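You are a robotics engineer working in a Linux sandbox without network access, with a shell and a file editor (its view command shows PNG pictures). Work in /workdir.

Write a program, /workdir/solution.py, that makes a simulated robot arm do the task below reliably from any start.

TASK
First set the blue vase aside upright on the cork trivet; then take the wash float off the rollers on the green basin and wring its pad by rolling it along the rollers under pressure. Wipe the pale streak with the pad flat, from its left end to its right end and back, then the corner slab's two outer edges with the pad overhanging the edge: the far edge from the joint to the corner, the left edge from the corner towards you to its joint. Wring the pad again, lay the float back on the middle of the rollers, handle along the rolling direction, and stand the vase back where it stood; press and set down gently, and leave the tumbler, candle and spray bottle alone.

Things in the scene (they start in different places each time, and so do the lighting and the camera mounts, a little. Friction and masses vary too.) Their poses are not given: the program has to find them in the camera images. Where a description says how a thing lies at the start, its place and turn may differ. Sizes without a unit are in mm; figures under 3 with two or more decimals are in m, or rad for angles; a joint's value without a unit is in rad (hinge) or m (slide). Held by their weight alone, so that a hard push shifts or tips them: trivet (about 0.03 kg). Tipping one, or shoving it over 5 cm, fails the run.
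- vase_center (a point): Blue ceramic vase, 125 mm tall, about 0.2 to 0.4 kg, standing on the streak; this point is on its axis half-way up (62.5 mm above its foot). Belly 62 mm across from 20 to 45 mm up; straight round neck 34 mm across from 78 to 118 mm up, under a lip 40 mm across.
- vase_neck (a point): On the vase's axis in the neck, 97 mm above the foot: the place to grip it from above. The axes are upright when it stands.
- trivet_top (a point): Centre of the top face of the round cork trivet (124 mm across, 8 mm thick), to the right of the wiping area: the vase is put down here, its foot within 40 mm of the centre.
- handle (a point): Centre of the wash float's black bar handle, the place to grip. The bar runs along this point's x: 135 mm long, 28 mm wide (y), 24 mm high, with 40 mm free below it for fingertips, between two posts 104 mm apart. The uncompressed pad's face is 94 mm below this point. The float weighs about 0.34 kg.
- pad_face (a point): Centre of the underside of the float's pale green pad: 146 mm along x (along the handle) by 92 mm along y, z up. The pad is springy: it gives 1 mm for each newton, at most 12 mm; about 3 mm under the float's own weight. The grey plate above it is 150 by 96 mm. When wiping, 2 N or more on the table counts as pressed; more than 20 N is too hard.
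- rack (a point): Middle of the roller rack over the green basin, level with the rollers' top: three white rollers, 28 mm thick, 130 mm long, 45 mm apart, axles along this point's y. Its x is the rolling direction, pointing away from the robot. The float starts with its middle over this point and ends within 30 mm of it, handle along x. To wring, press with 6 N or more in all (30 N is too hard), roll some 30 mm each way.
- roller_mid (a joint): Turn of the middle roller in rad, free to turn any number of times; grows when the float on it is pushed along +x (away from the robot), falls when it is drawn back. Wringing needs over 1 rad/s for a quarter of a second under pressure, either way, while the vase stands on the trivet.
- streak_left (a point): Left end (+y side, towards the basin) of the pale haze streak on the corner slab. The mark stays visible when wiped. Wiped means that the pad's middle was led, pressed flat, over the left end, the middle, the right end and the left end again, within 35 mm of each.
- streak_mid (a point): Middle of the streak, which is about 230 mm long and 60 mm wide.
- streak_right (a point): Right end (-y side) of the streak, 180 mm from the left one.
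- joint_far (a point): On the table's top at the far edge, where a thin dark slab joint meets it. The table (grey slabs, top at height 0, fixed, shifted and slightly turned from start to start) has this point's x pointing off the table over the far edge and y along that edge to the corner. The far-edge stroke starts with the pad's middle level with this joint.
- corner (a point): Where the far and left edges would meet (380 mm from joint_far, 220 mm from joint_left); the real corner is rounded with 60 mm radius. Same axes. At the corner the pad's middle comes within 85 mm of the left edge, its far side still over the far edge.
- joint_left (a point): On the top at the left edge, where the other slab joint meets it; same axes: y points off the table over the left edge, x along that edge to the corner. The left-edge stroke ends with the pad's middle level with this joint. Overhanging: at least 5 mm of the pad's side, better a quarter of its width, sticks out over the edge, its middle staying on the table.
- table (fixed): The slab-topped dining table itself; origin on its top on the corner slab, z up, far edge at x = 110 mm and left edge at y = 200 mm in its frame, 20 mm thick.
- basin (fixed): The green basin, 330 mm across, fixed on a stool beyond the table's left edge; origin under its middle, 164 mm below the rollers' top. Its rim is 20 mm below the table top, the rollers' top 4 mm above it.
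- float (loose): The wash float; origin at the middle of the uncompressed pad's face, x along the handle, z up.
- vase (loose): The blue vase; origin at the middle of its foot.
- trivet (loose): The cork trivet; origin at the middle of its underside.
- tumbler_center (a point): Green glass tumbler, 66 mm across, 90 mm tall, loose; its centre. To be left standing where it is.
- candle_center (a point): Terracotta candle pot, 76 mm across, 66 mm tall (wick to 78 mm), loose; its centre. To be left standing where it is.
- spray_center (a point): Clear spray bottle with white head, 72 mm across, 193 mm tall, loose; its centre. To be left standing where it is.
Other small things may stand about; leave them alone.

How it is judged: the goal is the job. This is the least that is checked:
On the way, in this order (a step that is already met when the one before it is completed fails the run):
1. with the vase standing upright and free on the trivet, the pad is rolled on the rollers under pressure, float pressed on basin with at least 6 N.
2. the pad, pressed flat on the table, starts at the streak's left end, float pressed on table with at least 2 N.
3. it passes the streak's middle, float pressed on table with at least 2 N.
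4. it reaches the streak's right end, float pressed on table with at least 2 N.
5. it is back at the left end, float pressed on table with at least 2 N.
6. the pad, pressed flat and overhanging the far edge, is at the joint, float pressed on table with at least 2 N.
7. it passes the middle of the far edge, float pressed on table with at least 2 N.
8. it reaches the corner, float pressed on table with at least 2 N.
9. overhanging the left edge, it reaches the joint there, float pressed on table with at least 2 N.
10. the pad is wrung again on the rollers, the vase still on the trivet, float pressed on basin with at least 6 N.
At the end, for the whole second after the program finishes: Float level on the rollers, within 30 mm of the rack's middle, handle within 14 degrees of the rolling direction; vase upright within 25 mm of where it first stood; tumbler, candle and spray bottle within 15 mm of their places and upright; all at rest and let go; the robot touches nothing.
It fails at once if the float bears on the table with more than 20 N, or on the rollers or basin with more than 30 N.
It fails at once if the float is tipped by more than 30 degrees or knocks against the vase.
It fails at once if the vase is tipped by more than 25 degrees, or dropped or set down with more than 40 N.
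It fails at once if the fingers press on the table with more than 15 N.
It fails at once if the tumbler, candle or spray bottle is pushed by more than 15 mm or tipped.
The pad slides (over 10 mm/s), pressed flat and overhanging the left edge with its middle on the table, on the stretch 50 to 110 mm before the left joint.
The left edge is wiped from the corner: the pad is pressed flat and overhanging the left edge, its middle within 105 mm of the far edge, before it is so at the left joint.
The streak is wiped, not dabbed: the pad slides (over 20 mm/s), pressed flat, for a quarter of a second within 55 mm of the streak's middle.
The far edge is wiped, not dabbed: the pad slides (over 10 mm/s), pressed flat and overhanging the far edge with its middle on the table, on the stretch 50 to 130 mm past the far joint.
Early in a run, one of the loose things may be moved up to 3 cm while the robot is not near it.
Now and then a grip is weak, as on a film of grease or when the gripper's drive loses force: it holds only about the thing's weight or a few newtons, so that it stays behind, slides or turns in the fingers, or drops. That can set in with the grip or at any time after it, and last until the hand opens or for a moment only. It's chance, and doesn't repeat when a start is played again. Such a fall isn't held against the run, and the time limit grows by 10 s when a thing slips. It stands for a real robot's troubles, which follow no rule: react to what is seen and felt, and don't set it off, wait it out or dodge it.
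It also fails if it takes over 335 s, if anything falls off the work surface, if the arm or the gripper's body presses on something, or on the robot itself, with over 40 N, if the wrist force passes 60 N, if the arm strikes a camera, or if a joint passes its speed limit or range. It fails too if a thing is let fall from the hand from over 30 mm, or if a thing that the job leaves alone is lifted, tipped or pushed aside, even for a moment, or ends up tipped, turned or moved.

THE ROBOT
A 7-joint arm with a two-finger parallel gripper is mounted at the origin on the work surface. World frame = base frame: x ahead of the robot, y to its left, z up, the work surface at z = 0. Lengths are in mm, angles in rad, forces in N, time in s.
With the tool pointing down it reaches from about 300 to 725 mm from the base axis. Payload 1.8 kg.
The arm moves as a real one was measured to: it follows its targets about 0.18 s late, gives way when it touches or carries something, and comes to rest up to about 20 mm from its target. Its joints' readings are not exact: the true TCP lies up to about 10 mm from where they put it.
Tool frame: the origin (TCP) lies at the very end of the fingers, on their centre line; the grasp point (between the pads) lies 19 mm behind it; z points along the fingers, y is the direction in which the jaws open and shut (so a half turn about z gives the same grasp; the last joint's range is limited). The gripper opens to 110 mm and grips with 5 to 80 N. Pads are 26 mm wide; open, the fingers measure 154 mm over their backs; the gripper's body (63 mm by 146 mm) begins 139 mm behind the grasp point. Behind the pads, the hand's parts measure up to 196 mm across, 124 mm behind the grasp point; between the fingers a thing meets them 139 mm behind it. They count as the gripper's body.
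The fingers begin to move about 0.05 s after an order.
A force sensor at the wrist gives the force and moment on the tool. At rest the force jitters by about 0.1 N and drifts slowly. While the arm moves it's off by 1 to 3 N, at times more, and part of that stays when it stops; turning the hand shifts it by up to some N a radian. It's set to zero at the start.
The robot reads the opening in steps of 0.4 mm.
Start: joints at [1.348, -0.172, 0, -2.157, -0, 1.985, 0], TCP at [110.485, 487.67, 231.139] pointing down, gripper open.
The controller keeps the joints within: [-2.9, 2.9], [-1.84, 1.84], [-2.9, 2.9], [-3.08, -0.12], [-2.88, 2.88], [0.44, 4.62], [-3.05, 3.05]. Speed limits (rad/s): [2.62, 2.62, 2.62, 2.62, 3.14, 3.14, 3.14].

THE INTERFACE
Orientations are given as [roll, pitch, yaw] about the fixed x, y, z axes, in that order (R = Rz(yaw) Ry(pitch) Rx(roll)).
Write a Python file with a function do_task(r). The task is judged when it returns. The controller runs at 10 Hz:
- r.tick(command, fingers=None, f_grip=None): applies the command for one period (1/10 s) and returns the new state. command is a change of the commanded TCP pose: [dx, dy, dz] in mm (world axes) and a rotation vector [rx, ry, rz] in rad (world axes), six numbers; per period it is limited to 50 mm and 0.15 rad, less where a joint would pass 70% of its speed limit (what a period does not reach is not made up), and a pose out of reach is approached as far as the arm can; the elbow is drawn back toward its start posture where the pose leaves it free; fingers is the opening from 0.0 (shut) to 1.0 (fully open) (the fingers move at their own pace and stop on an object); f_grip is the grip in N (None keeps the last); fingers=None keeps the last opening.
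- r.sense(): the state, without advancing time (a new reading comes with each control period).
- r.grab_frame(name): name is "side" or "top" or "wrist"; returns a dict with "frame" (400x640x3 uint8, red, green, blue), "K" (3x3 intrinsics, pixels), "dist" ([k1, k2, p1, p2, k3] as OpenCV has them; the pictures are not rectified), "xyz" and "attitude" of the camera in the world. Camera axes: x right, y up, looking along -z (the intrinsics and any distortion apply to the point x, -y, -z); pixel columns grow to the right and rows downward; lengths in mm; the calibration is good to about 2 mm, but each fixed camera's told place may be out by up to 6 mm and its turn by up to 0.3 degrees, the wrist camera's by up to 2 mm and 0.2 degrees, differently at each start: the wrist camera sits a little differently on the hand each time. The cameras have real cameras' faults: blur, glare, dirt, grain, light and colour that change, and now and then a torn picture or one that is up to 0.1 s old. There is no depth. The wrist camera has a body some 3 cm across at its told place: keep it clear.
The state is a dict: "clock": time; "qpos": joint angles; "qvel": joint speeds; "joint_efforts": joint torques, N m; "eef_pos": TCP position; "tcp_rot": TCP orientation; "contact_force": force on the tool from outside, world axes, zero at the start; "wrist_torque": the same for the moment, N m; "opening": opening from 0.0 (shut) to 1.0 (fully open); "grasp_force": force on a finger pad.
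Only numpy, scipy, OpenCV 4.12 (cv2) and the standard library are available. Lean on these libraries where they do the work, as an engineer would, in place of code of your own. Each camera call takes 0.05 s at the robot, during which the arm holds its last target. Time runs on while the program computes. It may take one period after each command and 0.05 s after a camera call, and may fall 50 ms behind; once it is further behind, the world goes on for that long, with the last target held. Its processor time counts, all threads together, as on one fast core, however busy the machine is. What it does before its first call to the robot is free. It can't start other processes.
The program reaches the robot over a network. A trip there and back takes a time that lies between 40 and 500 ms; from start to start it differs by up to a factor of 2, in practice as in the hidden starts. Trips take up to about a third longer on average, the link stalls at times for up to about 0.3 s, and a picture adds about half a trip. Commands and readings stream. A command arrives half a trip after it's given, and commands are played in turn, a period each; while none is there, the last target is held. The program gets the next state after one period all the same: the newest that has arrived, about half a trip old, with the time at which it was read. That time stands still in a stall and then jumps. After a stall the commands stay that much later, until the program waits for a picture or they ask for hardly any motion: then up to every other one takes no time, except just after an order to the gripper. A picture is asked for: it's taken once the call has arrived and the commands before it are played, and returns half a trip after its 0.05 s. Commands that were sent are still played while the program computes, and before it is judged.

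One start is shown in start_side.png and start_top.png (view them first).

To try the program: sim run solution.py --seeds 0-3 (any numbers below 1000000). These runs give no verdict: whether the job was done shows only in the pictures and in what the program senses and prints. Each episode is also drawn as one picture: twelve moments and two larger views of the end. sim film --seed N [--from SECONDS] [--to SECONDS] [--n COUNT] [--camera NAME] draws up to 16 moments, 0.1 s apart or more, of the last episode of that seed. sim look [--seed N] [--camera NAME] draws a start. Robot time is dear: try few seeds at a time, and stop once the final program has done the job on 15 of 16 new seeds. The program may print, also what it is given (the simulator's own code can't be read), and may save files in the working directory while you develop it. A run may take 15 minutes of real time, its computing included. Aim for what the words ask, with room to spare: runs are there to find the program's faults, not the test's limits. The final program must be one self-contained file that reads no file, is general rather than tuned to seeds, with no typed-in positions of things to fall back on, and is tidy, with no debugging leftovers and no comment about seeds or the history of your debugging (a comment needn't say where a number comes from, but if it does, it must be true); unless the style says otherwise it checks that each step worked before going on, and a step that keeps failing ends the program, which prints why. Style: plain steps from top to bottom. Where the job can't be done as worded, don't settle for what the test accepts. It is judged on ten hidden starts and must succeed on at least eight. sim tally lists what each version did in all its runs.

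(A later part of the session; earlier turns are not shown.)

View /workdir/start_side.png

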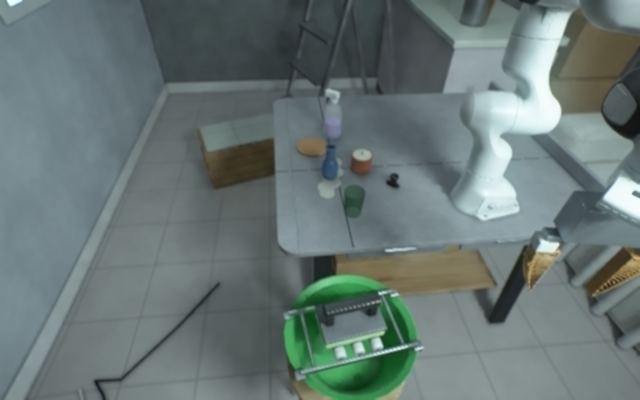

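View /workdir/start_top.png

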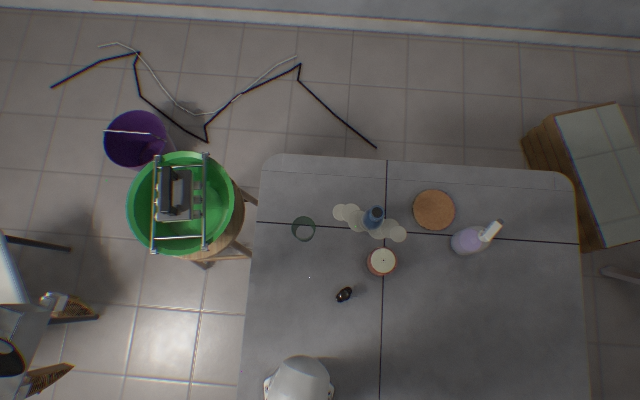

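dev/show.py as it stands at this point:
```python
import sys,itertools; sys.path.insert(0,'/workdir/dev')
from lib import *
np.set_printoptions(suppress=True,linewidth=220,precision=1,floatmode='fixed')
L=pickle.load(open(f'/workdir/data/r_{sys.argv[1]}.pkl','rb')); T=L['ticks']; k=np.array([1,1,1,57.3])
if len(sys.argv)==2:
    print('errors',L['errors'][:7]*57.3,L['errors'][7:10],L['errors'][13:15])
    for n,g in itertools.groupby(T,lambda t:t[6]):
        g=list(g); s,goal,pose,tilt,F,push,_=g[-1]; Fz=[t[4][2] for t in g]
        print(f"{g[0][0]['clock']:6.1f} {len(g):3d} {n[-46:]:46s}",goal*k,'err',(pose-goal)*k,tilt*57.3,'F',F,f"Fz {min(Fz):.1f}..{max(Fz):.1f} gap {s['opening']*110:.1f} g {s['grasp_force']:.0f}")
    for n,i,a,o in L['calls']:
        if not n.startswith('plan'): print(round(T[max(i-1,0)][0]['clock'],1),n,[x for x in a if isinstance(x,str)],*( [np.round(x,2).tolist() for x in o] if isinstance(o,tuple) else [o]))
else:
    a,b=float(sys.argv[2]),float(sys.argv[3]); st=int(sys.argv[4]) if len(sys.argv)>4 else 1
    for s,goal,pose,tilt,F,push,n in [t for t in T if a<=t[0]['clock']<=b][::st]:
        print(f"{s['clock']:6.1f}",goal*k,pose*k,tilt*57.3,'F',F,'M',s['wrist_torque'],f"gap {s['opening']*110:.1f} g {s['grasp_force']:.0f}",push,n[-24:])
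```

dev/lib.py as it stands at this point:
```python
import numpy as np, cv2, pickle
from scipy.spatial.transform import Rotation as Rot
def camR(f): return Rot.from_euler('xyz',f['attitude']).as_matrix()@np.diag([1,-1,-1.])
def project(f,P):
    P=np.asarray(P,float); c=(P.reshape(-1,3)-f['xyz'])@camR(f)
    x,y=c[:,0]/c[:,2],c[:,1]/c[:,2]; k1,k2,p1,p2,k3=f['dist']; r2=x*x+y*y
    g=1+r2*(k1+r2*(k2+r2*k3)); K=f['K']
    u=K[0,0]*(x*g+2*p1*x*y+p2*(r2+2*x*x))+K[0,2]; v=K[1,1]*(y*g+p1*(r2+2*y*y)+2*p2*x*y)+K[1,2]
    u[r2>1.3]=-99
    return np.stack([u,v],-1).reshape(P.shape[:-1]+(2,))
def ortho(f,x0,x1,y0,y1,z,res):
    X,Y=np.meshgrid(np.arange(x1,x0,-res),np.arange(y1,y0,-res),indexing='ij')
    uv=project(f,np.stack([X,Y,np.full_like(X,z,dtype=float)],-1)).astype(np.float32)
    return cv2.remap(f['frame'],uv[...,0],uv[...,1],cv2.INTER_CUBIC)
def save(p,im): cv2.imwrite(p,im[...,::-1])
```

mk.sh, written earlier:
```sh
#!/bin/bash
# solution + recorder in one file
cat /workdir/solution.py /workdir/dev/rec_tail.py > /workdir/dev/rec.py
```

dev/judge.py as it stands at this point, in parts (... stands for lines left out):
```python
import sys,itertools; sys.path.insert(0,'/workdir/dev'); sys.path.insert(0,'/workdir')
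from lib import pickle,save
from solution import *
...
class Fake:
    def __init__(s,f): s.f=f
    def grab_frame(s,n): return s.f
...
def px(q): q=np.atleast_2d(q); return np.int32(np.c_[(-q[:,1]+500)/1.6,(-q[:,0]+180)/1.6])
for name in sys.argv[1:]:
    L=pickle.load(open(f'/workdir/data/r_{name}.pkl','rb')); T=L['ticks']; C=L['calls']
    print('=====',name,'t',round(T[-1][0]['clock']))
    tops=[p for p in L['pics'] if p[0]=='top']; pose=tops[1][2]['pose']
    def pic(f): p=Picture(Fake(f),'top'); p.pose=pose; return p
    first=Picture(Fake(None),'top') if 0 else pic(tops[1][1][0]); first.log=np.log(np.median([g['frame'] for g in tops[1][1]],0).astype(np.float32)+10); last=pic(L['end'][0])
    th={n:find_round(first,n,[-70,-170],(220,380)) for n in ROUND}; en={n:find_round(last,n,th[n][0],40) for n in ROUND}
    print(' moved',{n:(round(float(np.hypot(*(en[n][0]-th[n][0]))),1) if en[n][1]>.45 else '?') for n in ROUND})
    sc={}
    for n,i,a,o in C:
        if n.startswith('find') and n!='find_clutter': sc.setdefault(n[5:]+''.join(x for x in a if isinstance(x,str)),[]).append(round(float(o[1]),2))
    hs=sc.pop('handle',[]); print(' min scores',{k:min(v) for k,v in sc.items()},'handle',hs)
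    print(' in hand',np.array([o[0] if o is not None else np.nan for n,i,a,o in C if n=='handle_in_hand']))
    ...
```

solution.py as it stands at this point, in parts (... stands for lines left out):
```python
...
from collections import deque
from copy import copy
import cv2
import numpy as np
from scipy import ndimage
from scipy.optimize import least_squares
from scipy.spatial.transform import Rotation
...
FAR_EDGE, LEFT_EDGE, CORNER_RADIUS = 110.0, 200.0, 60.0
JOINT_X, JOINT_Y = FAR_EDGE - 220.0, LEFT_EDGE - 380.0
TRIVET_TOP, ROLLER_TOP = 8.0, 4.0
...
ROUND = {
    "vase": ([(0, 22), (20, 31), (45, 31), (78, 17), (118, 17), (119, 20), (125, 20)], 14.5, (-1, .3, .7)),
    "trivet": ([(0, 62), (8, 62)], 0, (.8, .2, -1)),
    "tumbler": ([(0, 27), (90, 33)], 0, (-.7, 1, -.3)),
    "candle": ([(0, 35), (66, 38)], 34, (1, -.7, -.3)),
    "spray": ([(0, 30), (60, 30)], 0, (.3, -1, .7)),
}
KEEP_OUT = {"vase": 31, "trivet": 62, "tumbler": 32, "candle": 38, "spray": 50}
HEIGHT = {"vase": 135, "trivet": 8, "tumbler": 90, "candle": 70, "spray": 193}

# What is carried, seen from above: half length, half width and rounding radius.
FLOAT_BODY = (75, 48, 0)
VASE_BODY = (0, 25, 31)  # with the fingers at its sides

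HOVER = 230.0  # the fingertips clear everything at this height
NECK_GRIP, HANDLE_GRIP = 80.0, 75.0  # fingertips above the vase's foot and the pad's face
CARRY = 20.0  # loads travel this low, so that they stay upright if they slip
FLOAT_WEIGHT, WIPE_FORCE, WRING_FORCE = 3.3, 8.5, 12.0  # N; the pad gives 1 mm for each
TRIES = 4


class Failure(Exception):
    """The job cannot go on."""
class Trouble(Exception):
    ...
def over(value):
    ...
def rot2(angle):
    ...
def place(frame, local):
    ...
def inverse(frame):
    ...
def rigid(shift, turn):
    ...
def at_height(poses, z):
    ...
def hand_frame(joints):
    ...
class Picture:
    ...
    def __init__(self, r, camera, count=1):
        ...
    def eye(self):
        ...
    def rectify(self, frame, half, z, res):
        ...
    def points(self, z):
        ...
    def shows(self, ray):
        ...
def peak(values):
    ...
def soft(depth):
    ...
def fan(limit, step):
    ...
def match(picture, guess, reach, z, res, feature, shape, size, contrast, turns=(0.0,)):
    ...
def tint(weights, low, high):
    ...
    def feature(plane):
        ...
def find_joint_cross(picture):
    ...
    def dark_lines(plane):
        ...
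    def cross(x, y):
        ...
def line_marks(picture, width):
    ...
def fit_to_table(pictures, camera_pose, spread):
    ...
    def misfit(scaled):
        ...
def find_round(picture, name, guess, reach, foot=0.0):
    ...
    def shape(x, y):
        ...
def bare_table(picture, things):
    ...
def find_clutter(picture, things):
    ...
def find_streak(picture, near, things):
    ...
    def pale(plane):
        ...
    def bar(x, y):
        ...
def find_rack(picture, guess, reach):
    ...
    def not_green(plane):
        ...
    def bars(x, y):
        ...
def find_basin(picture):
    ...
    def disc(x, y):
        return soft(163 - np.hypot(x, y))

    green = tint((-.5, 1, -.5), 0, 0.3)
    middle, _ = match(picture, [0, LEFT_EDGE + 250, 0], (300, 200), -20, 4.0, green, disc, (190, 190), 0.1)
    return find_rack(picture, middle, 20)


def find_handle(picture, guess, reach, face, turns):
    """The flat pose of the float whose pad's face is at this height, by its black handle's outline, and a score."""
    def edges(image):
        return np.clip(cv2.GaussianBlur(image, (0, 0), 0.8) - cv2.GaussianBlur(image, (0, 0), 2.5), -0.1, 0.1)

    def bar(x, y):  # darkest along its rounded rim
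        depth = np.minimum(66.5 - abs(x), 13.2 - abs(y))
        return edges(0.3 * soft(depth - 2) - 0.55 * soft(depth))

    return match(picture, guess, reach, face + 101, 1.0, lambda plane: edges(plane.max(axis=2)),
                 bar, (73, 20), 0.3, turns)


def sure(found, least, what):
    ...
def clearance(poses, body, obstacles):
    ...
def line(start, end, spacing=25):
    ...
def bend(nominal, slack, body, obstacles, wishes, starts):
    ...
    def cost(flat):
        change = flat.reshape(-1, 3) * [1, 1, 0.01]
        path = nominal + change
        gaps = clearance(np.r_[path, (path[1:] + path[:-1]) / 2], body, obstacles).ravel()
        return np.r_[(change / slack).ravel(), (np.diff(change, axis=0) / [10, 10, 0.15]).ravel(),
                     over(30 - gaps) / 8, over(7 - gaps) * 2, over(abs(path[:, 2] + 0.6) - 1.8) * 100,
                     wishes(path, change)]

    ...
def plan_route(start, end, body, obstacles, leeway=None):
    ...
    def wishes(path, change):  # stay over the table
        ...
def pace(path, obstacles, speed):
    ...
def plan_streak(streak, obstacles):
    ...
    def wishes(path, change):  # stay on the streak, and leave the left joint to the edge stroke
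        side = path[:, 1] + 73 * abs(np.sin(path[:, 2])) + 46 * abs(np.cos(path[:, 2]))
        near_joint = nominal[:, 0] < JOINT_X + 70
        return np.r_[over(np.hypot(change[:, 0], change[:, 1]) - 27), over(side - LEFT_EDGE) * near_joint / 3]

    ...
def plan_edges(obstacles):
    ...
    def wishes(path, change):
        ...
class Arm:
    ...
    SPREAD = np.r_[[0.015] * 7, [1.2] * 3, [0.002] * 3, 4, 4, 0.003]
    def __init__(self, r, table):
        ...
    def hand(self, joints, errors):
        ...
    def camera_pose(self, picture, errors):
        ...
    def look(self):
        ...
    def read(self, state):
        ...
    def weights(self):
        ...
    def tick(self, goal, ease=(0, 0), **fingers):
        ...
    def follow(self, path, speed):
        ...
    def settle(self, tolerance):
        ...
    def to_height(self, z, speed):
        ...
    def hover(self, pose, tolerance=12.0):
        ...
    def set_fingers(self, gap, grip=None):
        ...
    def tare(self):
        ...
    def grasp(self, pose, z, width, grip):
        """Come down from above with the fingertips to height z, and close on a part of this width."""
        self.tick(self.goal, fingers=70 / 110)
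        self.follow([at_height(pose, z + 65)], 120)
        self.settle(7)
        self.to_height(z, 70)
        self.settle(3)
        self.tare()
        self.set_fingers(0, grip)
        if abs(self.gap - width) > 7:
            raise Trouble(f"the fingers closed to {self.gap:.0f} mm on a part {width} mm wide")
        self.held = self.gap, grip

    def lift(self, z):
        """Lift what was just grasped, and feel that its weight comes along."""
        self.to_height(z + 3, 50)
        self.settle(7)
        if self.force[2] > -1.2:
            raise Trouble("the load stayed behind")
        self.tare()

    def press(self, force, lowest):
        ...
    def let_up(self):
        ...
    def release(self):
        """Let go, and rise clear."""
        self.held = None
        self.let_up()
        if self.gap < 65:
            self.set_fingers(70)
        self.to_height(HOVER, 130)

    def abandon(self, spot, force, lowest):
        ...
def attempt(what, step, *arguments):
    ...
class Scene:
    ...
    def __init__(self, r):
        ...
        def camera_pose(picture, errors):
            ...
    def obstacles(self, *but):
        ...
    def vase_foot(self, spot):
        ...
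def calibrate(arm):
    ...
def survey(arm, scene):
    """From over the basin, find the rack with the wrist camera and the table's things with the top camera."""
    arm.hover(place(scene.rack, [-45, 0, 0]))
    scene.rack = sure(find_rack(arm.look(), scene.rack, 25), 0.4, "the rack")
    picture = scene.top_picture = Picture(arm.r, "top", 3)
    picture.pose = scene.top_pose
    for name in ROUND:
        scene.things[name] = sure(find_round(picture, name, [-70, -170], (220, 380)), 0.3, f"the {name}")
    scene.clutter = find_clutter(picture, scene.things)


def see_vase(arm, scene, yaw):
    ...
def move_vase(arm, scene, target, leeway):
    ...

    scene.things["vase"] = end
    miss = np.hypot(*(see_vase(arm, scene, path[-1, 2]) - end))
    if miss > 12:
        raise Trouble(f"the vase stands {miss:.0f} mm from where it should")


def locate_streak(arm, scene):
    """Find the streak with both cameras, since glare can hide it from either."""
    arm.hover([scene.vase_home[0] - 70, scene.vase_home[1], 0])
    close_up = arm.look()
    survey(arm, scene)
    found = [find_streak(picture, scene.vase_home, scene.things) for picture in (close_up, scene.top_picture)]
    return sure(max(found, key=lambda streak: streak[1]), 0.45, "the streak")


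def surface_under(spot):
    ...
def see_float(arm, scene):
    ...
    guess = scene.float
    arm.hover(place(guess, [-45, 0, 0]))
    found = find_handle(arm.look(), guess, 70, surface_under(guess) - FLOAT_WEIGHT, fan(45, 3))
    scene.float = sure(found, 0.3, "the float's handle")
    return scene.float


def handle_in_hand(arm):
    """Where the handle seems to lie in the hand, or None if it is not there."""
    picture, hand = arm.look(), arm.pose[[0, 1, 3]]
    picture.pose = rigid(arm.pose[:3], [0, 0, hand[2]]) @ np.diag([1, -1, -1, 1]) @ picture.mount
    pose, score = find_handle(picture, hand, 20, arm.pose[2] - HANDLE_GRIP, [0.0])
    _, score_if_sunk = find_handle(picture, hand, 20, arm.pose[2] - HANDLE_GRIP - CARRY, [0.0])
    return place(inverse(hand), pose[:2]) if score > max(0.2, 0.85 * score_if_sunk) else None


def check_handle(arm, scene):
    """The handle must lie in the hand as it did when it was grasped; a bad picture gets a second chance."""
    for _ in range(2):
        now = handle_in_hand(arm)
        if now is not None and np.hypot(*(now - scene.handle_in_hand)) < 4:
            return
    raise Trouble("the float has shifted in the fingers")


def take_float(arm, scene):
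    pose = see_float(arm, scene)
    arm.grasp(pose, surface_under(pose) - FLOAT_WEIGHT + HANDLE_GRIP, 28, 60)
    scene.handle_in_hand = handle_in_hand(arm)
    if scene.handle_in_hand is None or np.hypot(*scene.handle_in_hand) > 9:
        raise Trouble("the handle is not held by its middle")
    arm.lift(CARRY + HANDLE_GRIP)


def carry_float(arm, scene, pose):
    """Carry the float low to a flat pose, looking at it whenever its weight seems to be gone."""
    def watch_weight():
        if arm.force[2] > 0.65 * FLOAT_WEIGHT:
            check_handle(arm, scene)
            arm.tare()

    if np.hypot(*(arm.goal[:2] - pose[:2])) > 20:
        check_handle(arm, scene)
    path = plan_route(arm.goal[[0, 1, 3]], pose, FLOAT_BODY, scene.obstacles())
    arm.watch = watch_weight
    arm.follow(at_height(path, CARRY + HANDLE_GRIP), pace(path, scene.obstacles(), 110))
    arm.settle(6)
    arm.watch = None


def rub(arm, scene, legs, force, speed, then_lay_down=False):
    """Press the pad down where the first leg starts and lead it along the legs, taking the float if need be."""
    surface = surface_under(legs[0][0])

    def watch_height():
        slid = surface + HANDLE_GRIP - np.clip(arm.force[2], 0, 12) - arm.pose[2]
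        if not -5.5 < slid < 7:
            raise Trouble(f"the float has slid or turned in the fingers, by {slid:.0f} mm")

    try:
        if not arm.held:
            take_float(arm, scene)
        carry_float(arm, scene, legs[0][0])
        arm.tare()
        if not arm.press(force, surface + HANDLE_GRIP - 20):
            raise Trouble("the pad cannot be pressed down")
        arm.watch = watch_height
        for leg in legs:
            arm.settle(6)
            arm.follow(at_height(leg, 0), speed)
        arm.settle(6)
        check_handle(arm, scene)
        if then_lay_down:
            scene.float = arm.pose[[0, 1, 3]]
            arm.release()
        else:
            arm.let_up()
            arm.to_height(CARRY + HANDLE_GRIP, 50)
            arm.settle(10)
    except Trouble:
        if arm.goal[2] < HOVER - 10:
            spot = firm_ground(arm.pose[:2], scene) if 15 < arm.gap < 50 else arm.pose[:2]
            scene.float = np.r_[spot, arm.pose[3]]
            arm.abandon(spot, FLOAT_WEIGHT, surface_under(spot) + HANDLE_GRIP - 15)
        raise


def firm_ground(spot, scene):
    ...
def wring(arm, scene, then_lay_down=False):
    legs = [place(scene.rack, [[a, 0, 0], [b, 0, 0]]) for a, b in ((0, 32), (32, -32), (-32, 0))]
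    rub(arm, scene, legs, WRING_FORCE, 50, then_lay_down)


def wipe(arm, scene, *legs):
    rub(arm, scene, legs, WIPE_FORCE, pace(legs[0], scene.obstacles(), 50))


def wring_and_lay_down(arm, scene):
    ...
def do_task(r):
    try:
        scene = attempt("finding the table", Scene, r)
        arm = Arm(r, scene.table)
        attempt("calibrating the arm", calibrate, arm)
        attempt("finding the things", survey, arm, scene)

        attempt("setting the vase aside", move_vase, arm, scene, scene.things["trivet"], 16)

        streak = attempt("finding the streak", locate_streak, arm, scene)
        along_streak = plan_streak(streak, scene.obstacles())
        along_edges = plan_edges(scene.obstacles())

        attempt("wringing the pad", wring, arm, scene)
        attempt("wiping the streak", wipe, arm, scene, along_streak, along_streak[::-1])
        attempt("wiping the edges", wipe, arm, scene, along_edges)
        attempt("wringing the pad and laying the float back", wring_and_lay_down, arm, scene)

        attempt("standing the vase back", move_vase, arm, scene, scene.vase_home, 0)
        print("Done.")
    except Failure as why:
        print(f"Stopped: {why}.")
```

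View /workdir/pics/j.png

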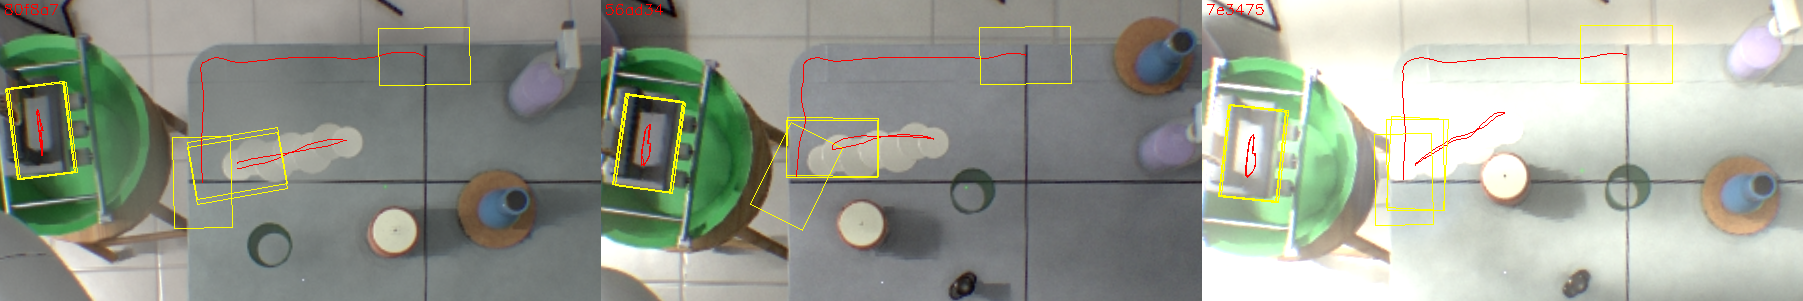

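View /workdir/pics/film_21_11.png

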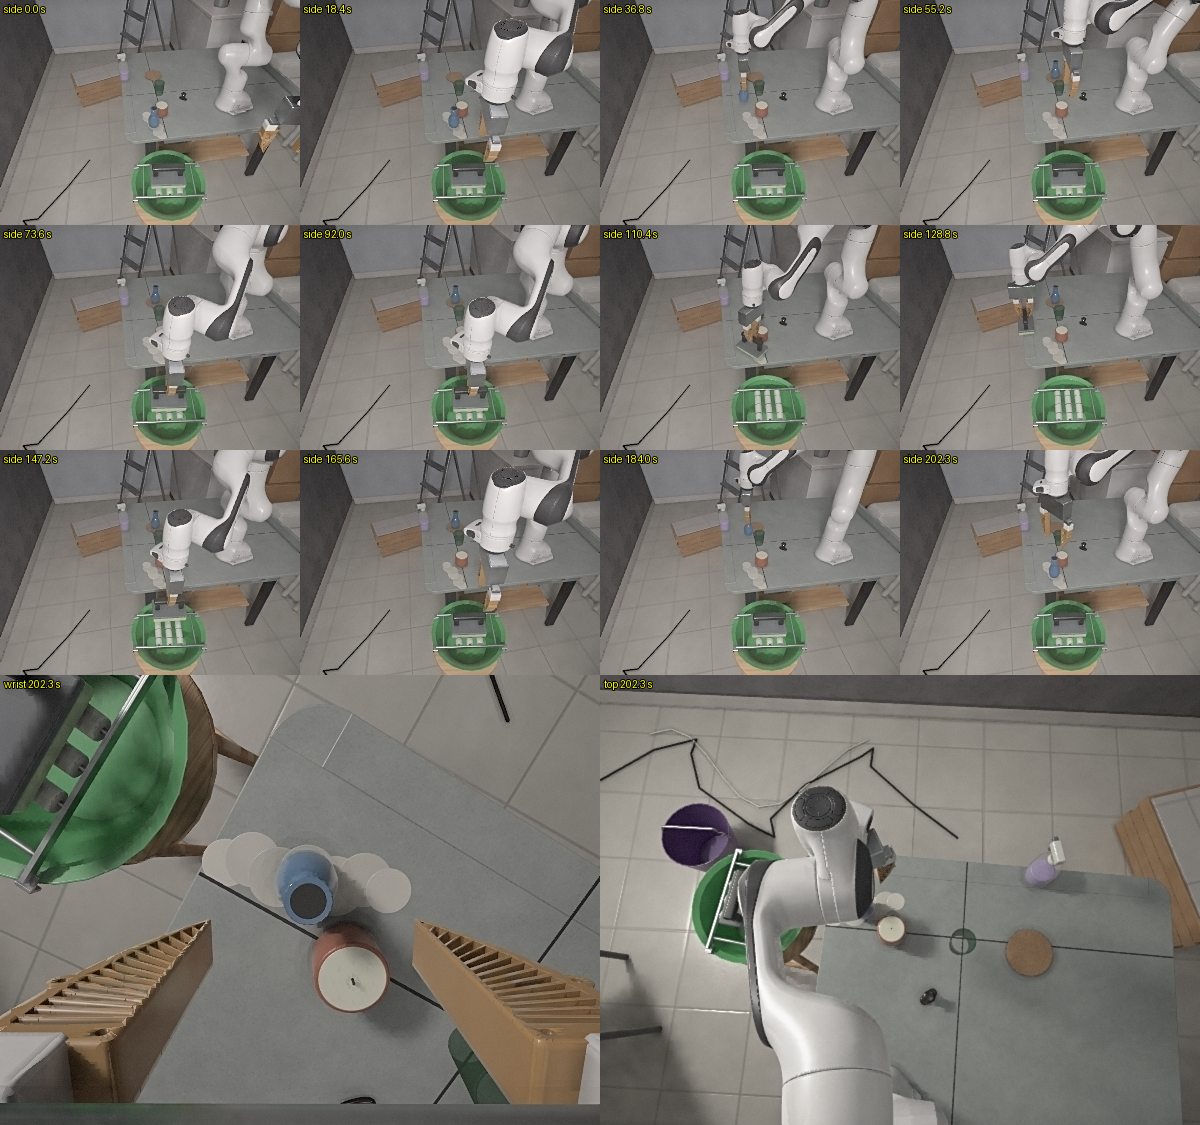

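```bash
cd /workdir; python3 dev/show.py 80f8a7 | grep -E "take_float|find_handle|errors|find_rack" | cut -c1-175 | head -24;  python3 dev/show.py 7e3475 95 120 5 | cut -c1-110
cat > dev/t8.py <<'E'
import sys,glob,time; sys.path.insert(0,'/workdir/dev'); sys.path.insert(0,'/workdir')
from lib import pickle,save
from solution import *
class Fake:
    def __init__(s,f): s.f=f
    def grab_frame(s,n): return s.f
ims=[]
for name in sys.argv[1:]:
  L=pickle.load(open(f'/workdir/data/r_{name}.pkl','rb'))
  h=[o[0] for n,i,a,o in L['calls'] if n=='find_handle'][0]
  for c,g,pd,i,n in [p for p in L['pics'] if 'take_float' in p[4]][:2]:
    pic=Picture(Fake(g[0]),c); pic.pose=pd['pose']
    if 'in_hand' in n:
        e=L['errors']; x,y,yaw=inverse(L['table']+e[13:]); pic.pose=rigid([x,y,0],[0,0,yaw])@hand_frame(pd['joints']+e[:7])@pd['mount']@rigid(e[7:10],e[10:13])
    im=pic.rectify(h,(130,60),101.7,1/2)[::-1,::-1]; im=np.uint8(np.clip((im-2.6)*85,0,255)).copy()
    for v in(-67.5,0,67.5): cv2.line(im,(0,int(260-2*v)),(90,int(260-2*v)),(255,0,0))
    ims.append(im)
save('/workdir/pics/a.png',np.hstack(ims))
E
python3 dev/t8.py 80f8a7 56ad34 7e3475
```

View /workdir/pics/a.png

```text
errors [ 0.2  0.0  0.2 -0.5  0.3 -0.2 -1.3] [ 0.1 -1.6 -0.2] [-2.4 -2.2]
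  60.2   1 wring/rub/take_float/see_float/hover           [-76.0 428.3 230.0   7.5] err [ 1.4  0.2 -0.5 -0.1] [-0.6 -0.1] F [-0.1  0.3  3.4] Fz 3.4..3.4 gap 110.0 g 0
  60.4   7 wring/rub/take_float/see_float/hover/follow    [-75.9 424.6 230.0   7.3] err [ 3.3  1.5 -1.1 -0.5] [-0.6  0.1] F [0.1 0.3 3.6] Fz 3.4..3.6 gap 110.0 g 0
  61.0   2 wring/rub/take_float/see_float/hover/settle    [-75.9 424.6 230.0   7.3] err [ 3.3  1.3 -1.5 -0.7] [-0.5  0.2] F [0.2 0.2 3.6] Fz 3.6..3.6 gap 110.0 g 0
  62.0   1 wring/rub/take_float/grasp                     [-75.9 424.6 230.0   7.3] err [ 2.8  1.8 -0.9 -1.1] [-0.3  0.3] F [0.1 0.3 3.4] Fz 3.4..3.4 gap 110.0 g 0
  62.1  15 wring/rub/take_float/grasp/follow              [-31.8 438.1 140.7   5.0] err [-23.0 -12.6  35.3   0.8] [-0.8  0.9] F [0.1 0.6 3.5] Fz 3.3..4.0 gap 70.1 g 0
  63.6  22 wring/rub/take_float/grasp/settle              [-31.8 438.1 140.7   5.0] err [ 0.8  0.4 -1.2 -0.1] [ 0.1 -0.1] F [0.0 0.3 3.6] Fz 2.8..3.8 gap 70.1 g 0
  65.8  16 wring/rub/take_float/grasp/to_height/follow    [-31.8 438.1  75.7   5.0] err [ 4.1  4.0 29.9  0.0] [0.1 0.0] F [0.1 0.5 3.6] Fz 3.5..3.9 gap 70.1 g 0
  67.4   8 wring/rub/take_float/grasp/settle              [-31.8 438.1  75.7   5.0] err [1.6 1.5 0.6 0.0] [-0.0  0.2] F [0.0 0.2 3.6] Fz 3.2..3.6 gap 70.1 g 0
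  68.2  10 wring/rub/take_float/grasp/set_fingers         [-31.8 438.1  75.7   5.0] err [ 1.3  1.0 -1.8 -0.0] [-0.0  0.1] F [-0.1  0.1  0.2] Fz -0.1..0.2 gap 25.6 g 60
  69.9  11 wring/rub/take_float/lift/to_height/follow     [-31.8 438.1  98.0   5.0] err [  1.4   1.2 -20.8   0.0] [ 0.1 -0.2] F [-0.4 -0.1 -1.7] Fz -1.7..0.3 gap 25.6 g 60
  71.0  20 wring/rub/take_float/lift/settle               [-31.8 438.1  98.0   5.0] err [-2.7 -2.5  0.4 -0.0] [ 0.1 -0.1] F [-0.1  0.2 -3.5] Fz -3.8..-2.7 gap 25.6 g 60
2.0 find_rack [] [-31.25, 430.35, 0.13] 0.7200000286102295
18.5 find_rack [] [-31.35, 434.17, 0.13] 0.8799999952316284
57.1 find_rack [] [-31.25, 434.21, 0.13] 0.8899999856948853
61.1 find_handle [] [-31.8, 438.13, 0.09] 0.5799999833106995
69.1 find_handle [] [-36.82, 438.03, 0.09] 0.49000000953674316
69.1 find_handle [] [-36.71, 436.94, 0.09] 0.27000001072883606
86.1 find_handle [] [-33.94, 434.04, 0.14] 0.47999998927116394
86.1 find_handle [] [-33.7, 432.6, 0.14] 0.27000001072883606
89.3 find_handle [] [-40.33, 429.48, 0.14] 0.5600000023841858
89.3 find_handle [] [-40.57, 428.16, 0.14] 0.3100000023841858
110.6 find_handle [] [-90.39, 126.86, -1.4] 0.6800000071525574
110.6 find_handle [] [-91.34, 127.82, -1.4] 0.6200000047683716
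  95.1 [-84.0 159.2  88.7   0.0] [-87.5 161.2  96.7  -0.1] [1.0 0.1] F [-0.0  0.3  0.1] M [-0.0  0.0  0.0] gap
  95.7 [-84.0 159.2  78.2   0.0] [-86.9 160.5  95.0   0.2] [ 0.8 -0.3] F [0.1 0.3 0.2] M [-0.0  0.0  0.0] gap 
  96.2 [-84.0 159.2  67.6   0.0] [-86.7 158.3  85.9   0.3] [ 0.4 -0.4] F [ 0.2  0.1 -0.2] M [0.0 0.0 0.0] gap 
  96.7 [-84.0 159.2  56.8   0.0] [-85.5 158.2  75.3   0.4] [ 0.1 -0.2] F [ 0.1  0.1 -0.0] M [ 0.0  0.0 -0.0] g
  97.2 [-84.0 159.2  48.7   0.0] [-84.9 158.3  70.0   0.5] [-0.0 -0.2] F [-0.8 -0.2  3.4] M [0.0 0.6 0.0] gap 
  97.6 [-84.0 159.2  45.6   0.0] [-83.9 158.6  66.3   0.5] [-0.1 -0.2] F [-2.2 -0.7  7.0] M [0.0 0.9 0.1] gap 
  98.2 [-81.5 156.7  45.6  -0.5] [-83.5 158.6  64.9   0.5] [-0.1 -0.3] F [-2.8 -0.6  9.0] M [0.1 1.1 0.0] gap 
  98.7 [-75.1 147.4  46.7  -6.2] [-83.1 158.4  64.8   0.4] [-0.1 -0.3] F [-2.9  0.3  9.5] M [0.8 1.2 0.1] gap 
  99.2 [-70.5 138.4  47.6 -14.1] [-76.9 152.2  65.3  -4.4] [-0.0 -0.6] F [-1.7  2.0  8.9] M [0.8 0.8 0.1] gap 
  99.7 [-65.9 129.8  47.9 -22.2] [-70.1 144.0  65.4 -12.0] [-0.0 -0.7] F [-1.2  1.5  8.9] M [0.6 0.7 0.1] gap 
 100.1 [-60.5 120.8  48.3 -29.9] [-64.2 136.1  65.2 -19.2] [-0.0 -0.8] F [-1.0  1.1  8.7] M [0.4 0.7 0.0] gap 
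 100.7 [-52.9 111.7  48.7 -36.4] [-57.7 126.4  65.1 -26.9] [-0.0 -0.9] F [-0.8  1.4  8.9] M [0.3 0.7 0.0] gap 
 101.2 [-45.0 102.0  49.0 -42.3] [-52.4 117.4  65.4 -33.6] [-0.1 -0.7] F [-0.8  1.8  8.7] M [0.5 0.6 0.0] gap 
 101.7 [-39.9  90.9  49.1 -48.0] [-47.0 108.1  65.7 -39.7] [-0.3 -0.3] F [-1.0  2.2  8.5] M [1.0 0.5 0.1] gap 
 102.2 [-37.9  78.3  48.5 -53.7] [-40.2  96.5  65.8 -45.4] [-0.3 -0.2] F [-1.5  2.9  8.2] M [1.1 0.2 0.1] gap 
 102.6 [-32.1  67.3  48.5 -59.6] [-36.8  84.0  65.8 -50.5] [-0.3 -0.2] F [-0.4  3.3  8.2] M [1.1 0.0 0.1] gap 
 103.2 [-26.0  55.8  48.2 -64.8] [-33.1  71.8  65.7 -56.9] [-0.2  0.0] F [-0.6  3.2  8.2] M [1.0 0.0 0.1] gap 
 103.6 [-19.3  44.2  48.2 -69.5] [-28.6  61.2  65.6 -62.3] [-0.1  0.1] F [-0.7  2.9  8.5] M [0.8 0.0 0.1] gap 
 104.1 [-10.3  34.7  48.1 -74.7] [-23.3  49.5  65.7 -66.8] [-0.0  0.2] F [-0.8  3.1  8.3] M [0.8 0.0 0.0] gap 
 104.6 [ -2.9  22.7  48.4 -77.4] [-16.4  40.2  65.6 -71.8] [0.0 0.3] F [-1.1  3.1  8.7] M [0.7 0.1 0.1] gap 25
 105.1 [  1.1  14.8  48.5 -78.2] [ -8.1  29.8  65.5 -75.8] [0.1 0.3] F [-1.2  3.2  8.7] M [0.6 0.1 0.1] gap 25
 105.7 [  1.1  14.7  48.7 -78.2] [ -1.0  17.1  65.5 -77.3] [0.0 0.2] F [-1.1  3.1  8.5] M [0.6 0.1 0.0] gap 25
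 106.2 [  0.4  16.2  48.9 -78.1] [ -0.1  15.9  65.6 -77.8] [0.0 0.2] F [-0.9  3.1  8.7] M [0.7 0.1 0.1] gap 25
 106.6 [ -5.5  28.0  49.1 -76.8] [  0.2  15.5  65.7 -78.2] [0.0 0.1] F [-0.7  2.9  8.6] M [0.5 0.1 0.1] gap 25
 107.1 [-13.9  38.5  49.1 -72.6] [  0.2  16.3  65.7 -78.1] [0.1 0.1] F [-0.4 -1.1  8.5] M [-1.2 -0.2 -0.0] gap
 107.7 [-22.3  48.6  49.0 -67.6] [ -0.7  27.9  65.4 -76.2] [-0.1  0.2] F [ 0.7 -2.2  8.5] M [-1.1 -0.5 -0.1] g
 108.2 [-28.5  60.6  49.5 -63.0] [ -7.1  39.1  65.5 -71.4] [-0.1  0.3] F [ 1.7 -2.2  9.0] M [-0.8 -1.1 -0.1] g
 108.7 [-34.6  71.6  49.5 -57.2] [-21.1  53.9  66.1 -66.8] [-0.0  0.6] F [ 2.3 -1.6  8.2] M [-0.7 -1.2 -0.1] g
 109.1 [-38.7  83.3  49.1 -51.4] [-31.3  63.5  66.0 -61.7] [-0.0  0.5] F [ 2.4 -1.7  8.2] M [-0.7 -1.2 -0.1] g
 109.7 [-40.7  95.9  48.5 -45.8] [-39.3  73.5  65.7 -54.9] [-0.0  0.4] F [ 1.7 -2.3  8.2] M [-0.9 -0.8 -0.1] g
 110.1 [-48.2 106.0  48.5 -40.0] [-42.3  85.1  65.3 -49.6] [-0.1  0.4] F [ 0.7 -2.6  8.6] M [-1.0 -0.6 -0.1] g
 110.7 [-56.0 115.4  49.4 -33.8] [-45.1  97.0  65.2 -44.1] [-0.0  0.2] F [ 1.1 -2.5  9.0] M [-0.9 -0.6 -0.1] g
 111.2 [-62.6 124.4  49.8 -26.8] [-50.9 108.0  65.5 -38.0] [-0.0  0.0] F [ 1.5 -2.1  8.9] M [-0.8 -0.6 -0.1] g
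 111.7 [-67.8 133.3  50.0 -19.0] [-57.4 117.8  65.6 -31.3] [-0.0 -0.0] F [ 1.6 -1.8  8.5] M [-0.6 -0.6 -0.1] g
 112.2 [-72.2 141.9  49.8 -10.8] [-62.8 126.0  65.7 -24.0] [-0.0 -0.0] F [ 1.8 -2.0  8.2] M [-0.5 -0.5 -0.1] g
 112.7 [-77.1 151.1  49.4  -3.1] [-68.0 134.4  65.7 -16.2] [-0.1 -0.0] F [ 1.7 -1.5  8.4] M [-0.4 -0.5 -0.1] g
 113.1 [-83.5 158.8  49.4  -0.1] [-72.9 143.1  65.5  -8.9] [-0.0  0.0] F [ 1.6 -2.1  8.6] M [-0.6 -0.5 -0.1] g
 113.6 [-84.0 159.2  49.3   0.0] [-78.0 151.6  65.5  -4.0] [0.0 0.0] F [ 1.9 -1.9  8.3] M [-0.6 -0.7 -0.0] gap
 114.8 [-84.0 159.2  61.4   0.0] [-82.9 158.2  65.4  -0.9] [0.1 0.0] F [ 1.8 -1.9  8.5] M [-0.6 -0.5 -0.1] gap
 115.3 [-84.0 159.2  71.2   0.0] [-82.0 158.1  67.7  -1.0] [ 0.3 -0.1] F [ 0.6 -1.1  8.0] M [-0.1  0.6 -0.0] g
 115.8 [-84.0 159.2  92.2   0.0] [-82.1 158.0  70.9  -0.7] [ 0.4 -0.2] F [-0.6  0.4  5.0] M [-0.0  0.1 -0.0] g
 116.3 [-84.0 159.2  95.0   0.0] [-87.8 156.9  80.8  -0.1] [0.2 0.3] F [0.1 0.3 0.1] M [0.0 0.0 0.0] gap 25.6 
 116.8 [-84.0 159.2  95.0   0.0] [-89.1 157.9  88.1   0.1] [0.2 0.1] F [0.2 0.3 0.1] M [0.0 0.0 0.0] gap 25.6 
 118.1 [-74.3 148.4  95.0  -5.9] [-86.1 159.3  91.6   0.1] [ 0.3 -0.1] F [0.0 0.2 0.0] M [ 0.0 -0.0  0.0] gap 
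 118.6 [-50.6 122.2  95.0 -20.2] [-80.3 151.4  95.1  -3.3] [ 0.4 -0.1] F [-0.3  0.3 -0.0] M [0.0 0.0 0.0] gap 
 119.1 [-26.9  95.7  95.0 -34.7] [-57.4 128.6  98.6 -17.6] [ 0.6 -0.2] F [-0.1  0.6  0.3] M [ 0.0  0.0 -0.0] g
 119.6 [ -4.4  65.6  95.0 -48.4] [-34.7 107.1  95.2 -30.9] [0.5 0.0] F [ 0.2  0.2 -0.1] M [ 0.0 -0.0 -0.0] gap
```

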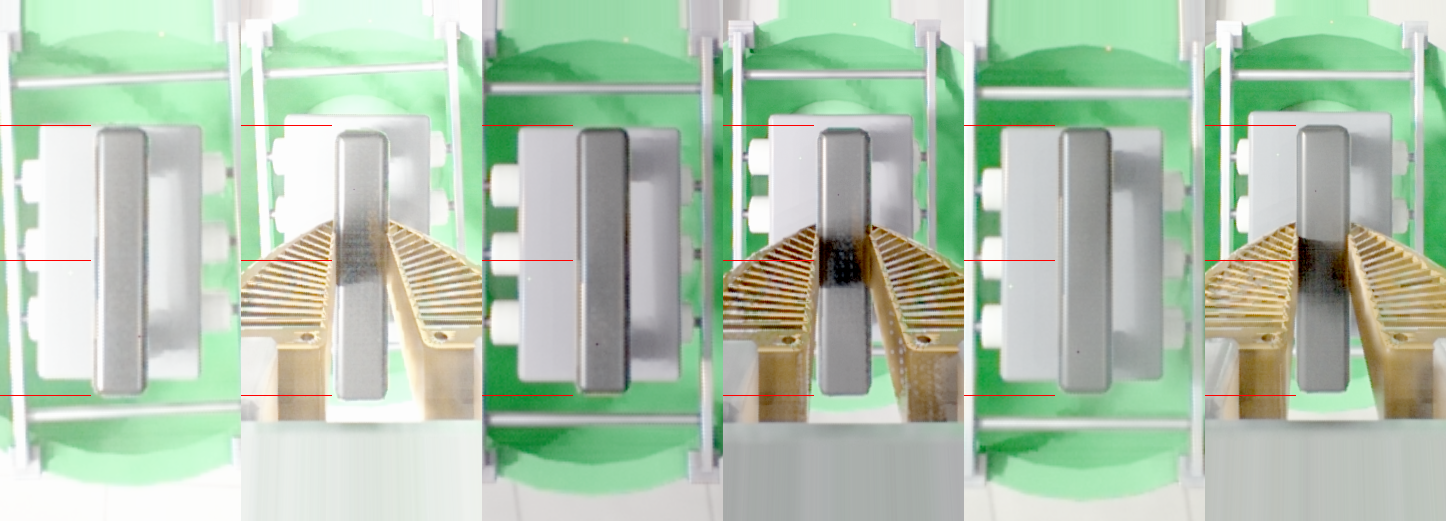

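```bash
cd /workdir; python3 - <<'E'
s=open('solution.py').read()
a=s.index('def find_handle'); b=s.index('def sure')
s=s[:a]+'''def find_handle(picture, guess, reach, face, turns=(0.0,), end=0):
    """The flat pose of the float whose pad's face is at this height, and a score.

    It is found by the outline of the black handle: all of it, or only its front (1) or rear (-1) end.
    """
    def edges(image):
        return np.clip(cv2.GaussianBlur(image, (0, 0), 0.8) - cv2.GaussianBlur(image, (0, 0), 2.5), -0.1, 0.1)

    def bar(x, y):  # darkest along its rounded rim
        depth = np.minimum(66.5 - abs(x + shift), 13.2 - abs(y))
        return edges(0.3 * soft(depth - 2) - 0.55 * soft(depth))

    shift = 55 * end
    pose, score = match(picture, place(guess, [shift, 0, 0]), reach, face + 101, 1.0,
                        lambda plane: edges(plane.max(axis=2)), bar, (73 - abs(shift), 20), 0.3, turns)
    return place(pose, [-shift, 0, 0]), score


'''+s[b:]
a=s.index('def handle_in_hand'); b=s.index('def take_float')
s=s[:a]+'''def handle_in_hand(arm):
    """How far along the hand the handle's two ends seem shifted; sliding, sinking and turning all show in it."""
    picture = arm.look()
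    picture.pose = np.diag([1, -1, -1, 1]) @ picture.mount @ rigid(arm.errors[7:10], arm.errors[10:13])
    found = [find_handle(picture, np.zeros(3), (18, 4), -HANDLE_GRIP, end=end) for end in (1, -1)]
    return np.array([pose[0] if score > 0.2 else np.nan for pose, score in found])


def check_handle(arm, expected, tolerance):
    """The handle must lie in the hand as expected; a bad picture gets a second chance."""
    for _ in range(2):
        ends = handle_in_hand(arm)
        if np.all(abs(ends - expected) < tolerance):
            return ends
    raise Trouble("the float does not lie right in the fingers")


'''+s[b:]
s=s.replace('''    scene.handle_in_hand = handle_in_hand(arm)
    if scene.handle_in_hand is None or np.hypot(*scene.handle_in_hand) > 9:
        raise Trouble("the handle is not held by its middle")
''','''    scene.handle_in_hand = check_handle(arm, 0, 12)
''')
s=s.replace('''    """Carry the float low to a flat pose, looking at it whenever its weight seems to be gone."""
    def watch_weight():
        if arm.force[2] > 0.65 * FLOAT_WEIGHT:
            check_handle(arm, scene)
            arm.tare()
''','''    """Carry the float low to a flat pose, stopping to make sure whenever its weight seems to be gone."""
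    def watch_weight():
        if arm.force[2] > FLOAT_WEIGHT / 2:
            arm.watch = None
            arm.settle(12)
            check_handle(arm, scene.handle_in_hand, 5)
            arm.tare()
            arm.watch = watch_weight
''')
s=s.replace('check_handle(arm, scene)','check_handle(arm, scene.handle_in_hand, 5)')
s=s.replace('''    for name in ROUND:
        scene.things[name] = sure(find_round(picture, name, [-70, -170], (220, 380)), 0.3, f"the {name}")
''','''    for name in ROUND:
        guess, reach = (scene.things[name], 45) if name in scene.things else ([-70, -170], (220, 380))
        scene.things[name] = sure(find_round(picture, name, guess, reach), 0.3, f"the {name}")
''')
s=s.replace('''def locate_streak(''','''def set_vase_aside(arm, scene):
    things = scene.things
    move_vase(arm, scene, things["trivet"], 16)
    things["trivet"] = sure(find_round(arm.look(), "trivet", things["trivet"], 45), 0.3, "the trivet")
    if np.hypot(*(things["vase"] - things["trivet"])) > 30:
        raise Trouble("the vase is not on the middle of the trivet")


def locate_streak(''')
s=s.replace('attempt("setting the vase aside", move_vase, arm, scene, scene.things["trivet"], 16)','attempt("setting the vase aside", set_vase_aside, arm, scene)')
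s=s.replace('fingers=70 / 110','fingers=OPENING / 110').replace('''        if self.gap < 65:
            self.set_fingers(70)''','''        if self.gap < OPENING - 5:
            self.set_fingers(OPENING)''')
s=s.replace('CARRY = 20.0','OPENING = 64.0  # room for the vase\'s lip and the handle, and little more\nCARRY = 20.0')
s=s.replace('self.force[2] > -1.2','self.force[2] > -0.9')
s=s.replace('- 27), over(side - LEFT_EDGE) * near_joint / 3]','- 24), over(side - LEFT_EDGE) * near_joint / 1.5]')
s=s.replace('over(7 - gaps) * 2, over(abs(path[:, 2] + 0.6) - 1.8) * 100,\n                     wishes(path, change)]','over(8 - gaps) * 2, over(5 - gaps) * 15,\n                     over(abs(path[:, 2] + 0.6) - 1.8) * 100, wishes(path, change)]')
s=s.replace('''        for leg in legs:
            arm.settle(6)
            arm.follow(at_height(leg, 0), speed)
        arm.settle(6)
''','''        arm.settle(tolerance)
        for leg in legs:
            arm.follow(at_height(leg, 0), speed)
            arm.settle(tolerance)
''').replace('def rub(arm, scene, legs, force, speed, then_lay_down=False):','def rub(arm, scene, legs, force, speed, tolerance, then_lay_down=False):')
s=s.replace('WRING_FORCE, 50, then_lay_down','WRING_FORCE, 50, 7, then_lay_down').replace('pace(legs[0], scene.obstacles(), 50))','pace(legs[0], scene.obstacles(), 50), 4)')
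open('solution.py','w').write(s)
E
cat > dev/t11.py <<'E'
import sys,glob,time; sys.path.insert(0,'/workdir/dev'); sys.path.insert(0,'/workdir')
from lib import pickle,save
from solution import *
np.set_printoptions(suppress=True,linewidth=200,precision=1)
class Fake:
    def __init__(s,f): s.f=f
    def grab_frame(s,n): return s.f
for p in sorted(glob.glob('/workdir/data/r_*')):
  L=pickle.load(open(p,'rb')); print(p); e=L['errors']
  for c,g,pd,i,n in L['pics']:
    if not('in_hand' in n or n.endswith('stroke/look')): continue
    pic=Picture(Fake(g[0]),c); pic.pose=np.diag([1,-1,-1,1])@pd['mount']@rigid(e[7:10],e[10:13])
    print('  ',[[(round(float(q[0]),1),round(float(s),2)) for q,s in [find_handle(pic,np.zeros(3),(18,4),-75+d,end=k) for k in(1,-1)]] for d in(0,15)])
E
python3 dev/t11.py
```

```text
/workdir/data/r_56ad34.pkl
   [[(-1.0, 0.68), (-0.2, 0.46)], [(-0.7, 0.51), (10.6, 0.43)]]
   [[(-1.0, 0.67), (-0.2, 0.45)], [(-0.7, 0.51), (10.6, 0.44)]]
   [[(-1.2, 0.61), (-0.4, 0.52)], [(-0.9, 0.52), (10.4, 0.38)]]
   [[(-1.6, 0.8), (2.8, 0.42)], [(-1.0, 0.57), (3.1, 0.27)]]
   [[(-1.8, 0.82), (2.4, 0.5)], [(-1.1, 0.5), (-6.7, 0.24)]]
   [[(-0.9, 0.7), (-0.4, 0.47)], [(-0.6, 0.51), (10.3, 0.39)]]
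   [[(-1.3, 0.65), (-0.4, 0.45)], [(-0.9, 0.51), (10.3, 0.41)]]
   [[(-1.0, 0.66), (-0.3, 0.47)], [(-0.7, 0.52), (10.5, 0.42)]]
/workdir/data/r_79396d.pkl
   [[(2.2, 0.78), (5.7, 0.65)], [(2.2, 0.56), (15.7, 0.35)]]
   [[(2.5, 0.77), (6.2, 0.56)], [(2.4, 0.58), (16.3, 0.33)]]
   [[(7.1, 0.49), (6.3, 0.49)], [(6.9, 0.43), (16.6, 0.32)]]
   [[(7.0, 0.56), (6.4, 0.54)], [(6.8, 0.47), (16.6, 0.38)]]
   [[(7.0, 0.64), (6.5, 0.43)], [(6.8, 0.45), (16.6, 0.34)]]
   [[(3.0, 0.8), (7.0, 0.7)], [(3.0, 0.59), (17.1, 0.37)]]
   [[(2.6, 0.78), (6.4, 0.65)], [(2.5, 0.58), (16.7, 0.33)]]
   [[(2.3, 0.79), (6.1, 0.61)], [(2.3, 0.6), (16.2, 0.39)]]
/workdir/data/r_7e3475.pkl
   [[(-0.4, 0.65), (-0.5, 0.65)], [(-0.0, 0.56), (10.2, 0.38)]]
   [[(-0.4, 0.66), (-0.5, 0.66)], [(-0.1, 0.54), (10.2, 0.37)]]
   [[(-1.2, 0.63), (-0.7, 0.67)], [(-0.9, 0.54), (10.0, 0.34)]]
   [[(-0.0, 0.68), (-0.2, 0.7)], [(0.3, 0.53), (10.6, 0.43)]]
   [[(-1.7, 0.65), (-0.7, 0.68)], [(-1.2, 0.47), (9.8, 0.38)]]
   [[(-0.3, 0.64), (-0.4, 0.71)], [(-0.0, 0.51), (10.1, 0.41)]]
   [[(-1.6, 0.66), (-1.0, 0.69)], [(-1.1, 0.48), (9.7, 0.4)]]
   [[(-0.4, 0.66), (-0.6, 0.67)], [(-0.0, 0.55), (10.1, 0.38)]]
/workdir/data/r_80f8a7.pkl
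   [[(-3.7, 0.67), (-5.3, 0.6)], [(-3.0, 0.61), (5.8, 0.48)]]
   [[(-3.8, 0.66), (-5.6, 0.62)], [(-3.1, 0.6), (5.5, 0.47)]]
   [[(-4.3, 0.69), (-5.2, 0.7)], [(-3.7, 0.55), (5.9, 0.45)]]
   [[(-3.9, 0.76), (-2.5, 0.62)], [(-3.4, 0.5), (0.6, 0.5)]]
   [[(-4.6, 0.75), (-3.3, 0.66)], [(-3.8, 0.45), (8.0, 0.36)]]
   [[(-3.7, 0.57), (-5.3, 0.65)], [(-2.8, 0.52), (5.8, 0.44)]]
   [[(-3.7, 0.61), (-5.6, 0.57)], [(-3.1, 0.52), (5.6, 0.41)]]
   [[(-3.8, 0.66), (-5.5, 0.6)], [(-3.1, 0.6), (5.5, 0.48)]]
```

```bash
cd /workdir; sed -i 's/scene.handle_in_hand, 5)/scene.handle_in_hand, 7)/; s/check_handle(arm, 0, 12)/check_handle(arm, 0, 14)/' solution.py
python3 - <<'E'
s=open('/workdir/dev/judge.py').read()
s=s.replace("np.array([o[0] if o is not None else np.nan for n,i,a,o in C if n=='handle_in_hand'])","np.array([o for n,i,a,o in C if n=='handle_in_hand']).T.round().tolist()")
s=s.replace("'handle',hs)","'handle',min(hs or [0]))").replace("a[1]==70]","np.all(a[1]==70)]").replace("a[2]==75]","np.all(a[2]==75)]")
open('/workdir/dev/judge.py','w').write(s)
E
cat > dev/fault_tail.py <<'E'

class _Faulty:
    """Loosens the grip at chosen moments and hides it from gap and grip readings (unless the thing is gone)."""
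    def __init__(s,r,plan): s.r=r; s.plan=plan; s.on=None; s.n=0
    def grab_frame(s,n): return s.r.grab_frame(n)
    def fix(s,st):
        if s.on and s.on[3]: st=dict(st,opening=s.keep[0],grasp_force=s.keep[1])
        return st
    def sense(s): return s.fix(s.r.sense())
    def tick(s,c,fingers=None,f_grip=None):
        if fingers is not None and s.on: s.on=None
        if s.plan and not s.on and fingers is None:
            if s.plan[0][0] in _names(): s.n+=1
            if s.n>s.plan[0][1]:
                s.on=s.plan.pop(0); s.n=0; st=s.r.sense(); s.keep=st['opening'],st['grasp_force']; fingers=s.on[2]/110; print('FAULT',s.on,round(st['clock'],1))
        return s.fix(s.r.tick(c,fingers=fingers,f_grip=f_grip))
_do2=do_task
def do_task(r): _do2(_Faulty(r,list(PLAN)))
E
dev/mk.sh
(cat dev/rec.py; echo 'PLAN=[("move_vase/follow",25,43,False),("wipe/rub/follow",25,27.9,True),("wring_and_lay_down/wring/rub/carry_float/follow",2,27.9,True)]'; cat dev/fault_tail.py) > dev/fa.py
(cat dev/rec.py; echo 'PLAN=[("take_float/lift",0,27.9,True),("wipe/rub/follow",200,27.9,True),("move_vase/lift",0,34.5,True)]'; cat dev/fault_tail.py) > dev/fb.py
sim run dev/fa.py --seeds 2 > dev/fa.log & sim run dev/fb.py --seeds 10 > dev/fb.log & sim run dev/rec.py --seeds 3,6 > dev/r.log; wait; cat dev/fa.log dev/fb.log dev/r.log
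```

```text
seed 2: ran (254.75 s, 3.97 s of it while the program computed)
  peaks (forces smoothed over 0.04 s; joint_speed as a share of its limit): {'wrist_N': 12.31, 'joint_speed': 0.34}
  printed:
    FAULT ('move_vase/follow', 25, 43, False) 35.5
    Trouble while setting the vase aside: the grip gave way (gap 40 mm, 0 N).
    FAULT ('wipe/rub/follow', 25, 27.9, True) 118.4
    Trouble while wiping the streak: the float has slid or turned in the fingers, by 7 mm.
    FAULT ('wring_and_lay_down/wring/rub/carry_float/follow', 2, 27.9, True) 181.8
    Trouble while wringing the pad and laying the float back: the float does not lie right in the fingers.
    Done.
    saved 0feb15
seed 2 drawn, picture: /workdir/pics/film_25_2.png
1 run
seed 10: ran (267.28 s, 4.79 s of it while the program computed)
  peaks (forces smoothed over 0.04 s; joint_speed as a share of its limit): {'wrist_N': 12.07, 'joint_speed': 0.41}
  printed:
    FAULT ('take_float/lift', 0, 27.9, True) 74.6
    Trouble while wringing the pad: the load stayed behind.
    FAULT ('wipe/rub/follow', 200, 27.9, True) 160.4
    Trouble while wiping the edges: the float has slid or turned in the fingers, by 8 mm.
    FAULT ('move_vase/lift', 0, 34.5, True) 245.6
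    Done.
    saved c00b42
seed 10 drawn, picture: /workdir/pics/film_23_10.png
1 run
seed 3: ran (194.3 s, 1.94 s of it while the program computed)
  peaks (forces smoothed over 0.04 s; joint_speed as a share of its limit): {'wrist_N': 11.42, 'joint_speed': 0.42}
  printed:
    Done.
    saved 56ad34
seed 6: ran (199.32 s, 2.91 s of it while the program computed)
  peaks (forces smoothed over 0.04 s; joint_speed as a share of its limit): {'wrist_N': 11.17, 'joint_speed': 0.34}
  printed:
    Something stands in the streak's way: the pad's middle has to stay 60 mm off it.
    Done.
    saved 0313c7
seed 3 drawn, picture: /workdir/pics/film_24_3.png
seed 6 drawn, picture: /workdir/pics/film_24_6.png
2 run
```

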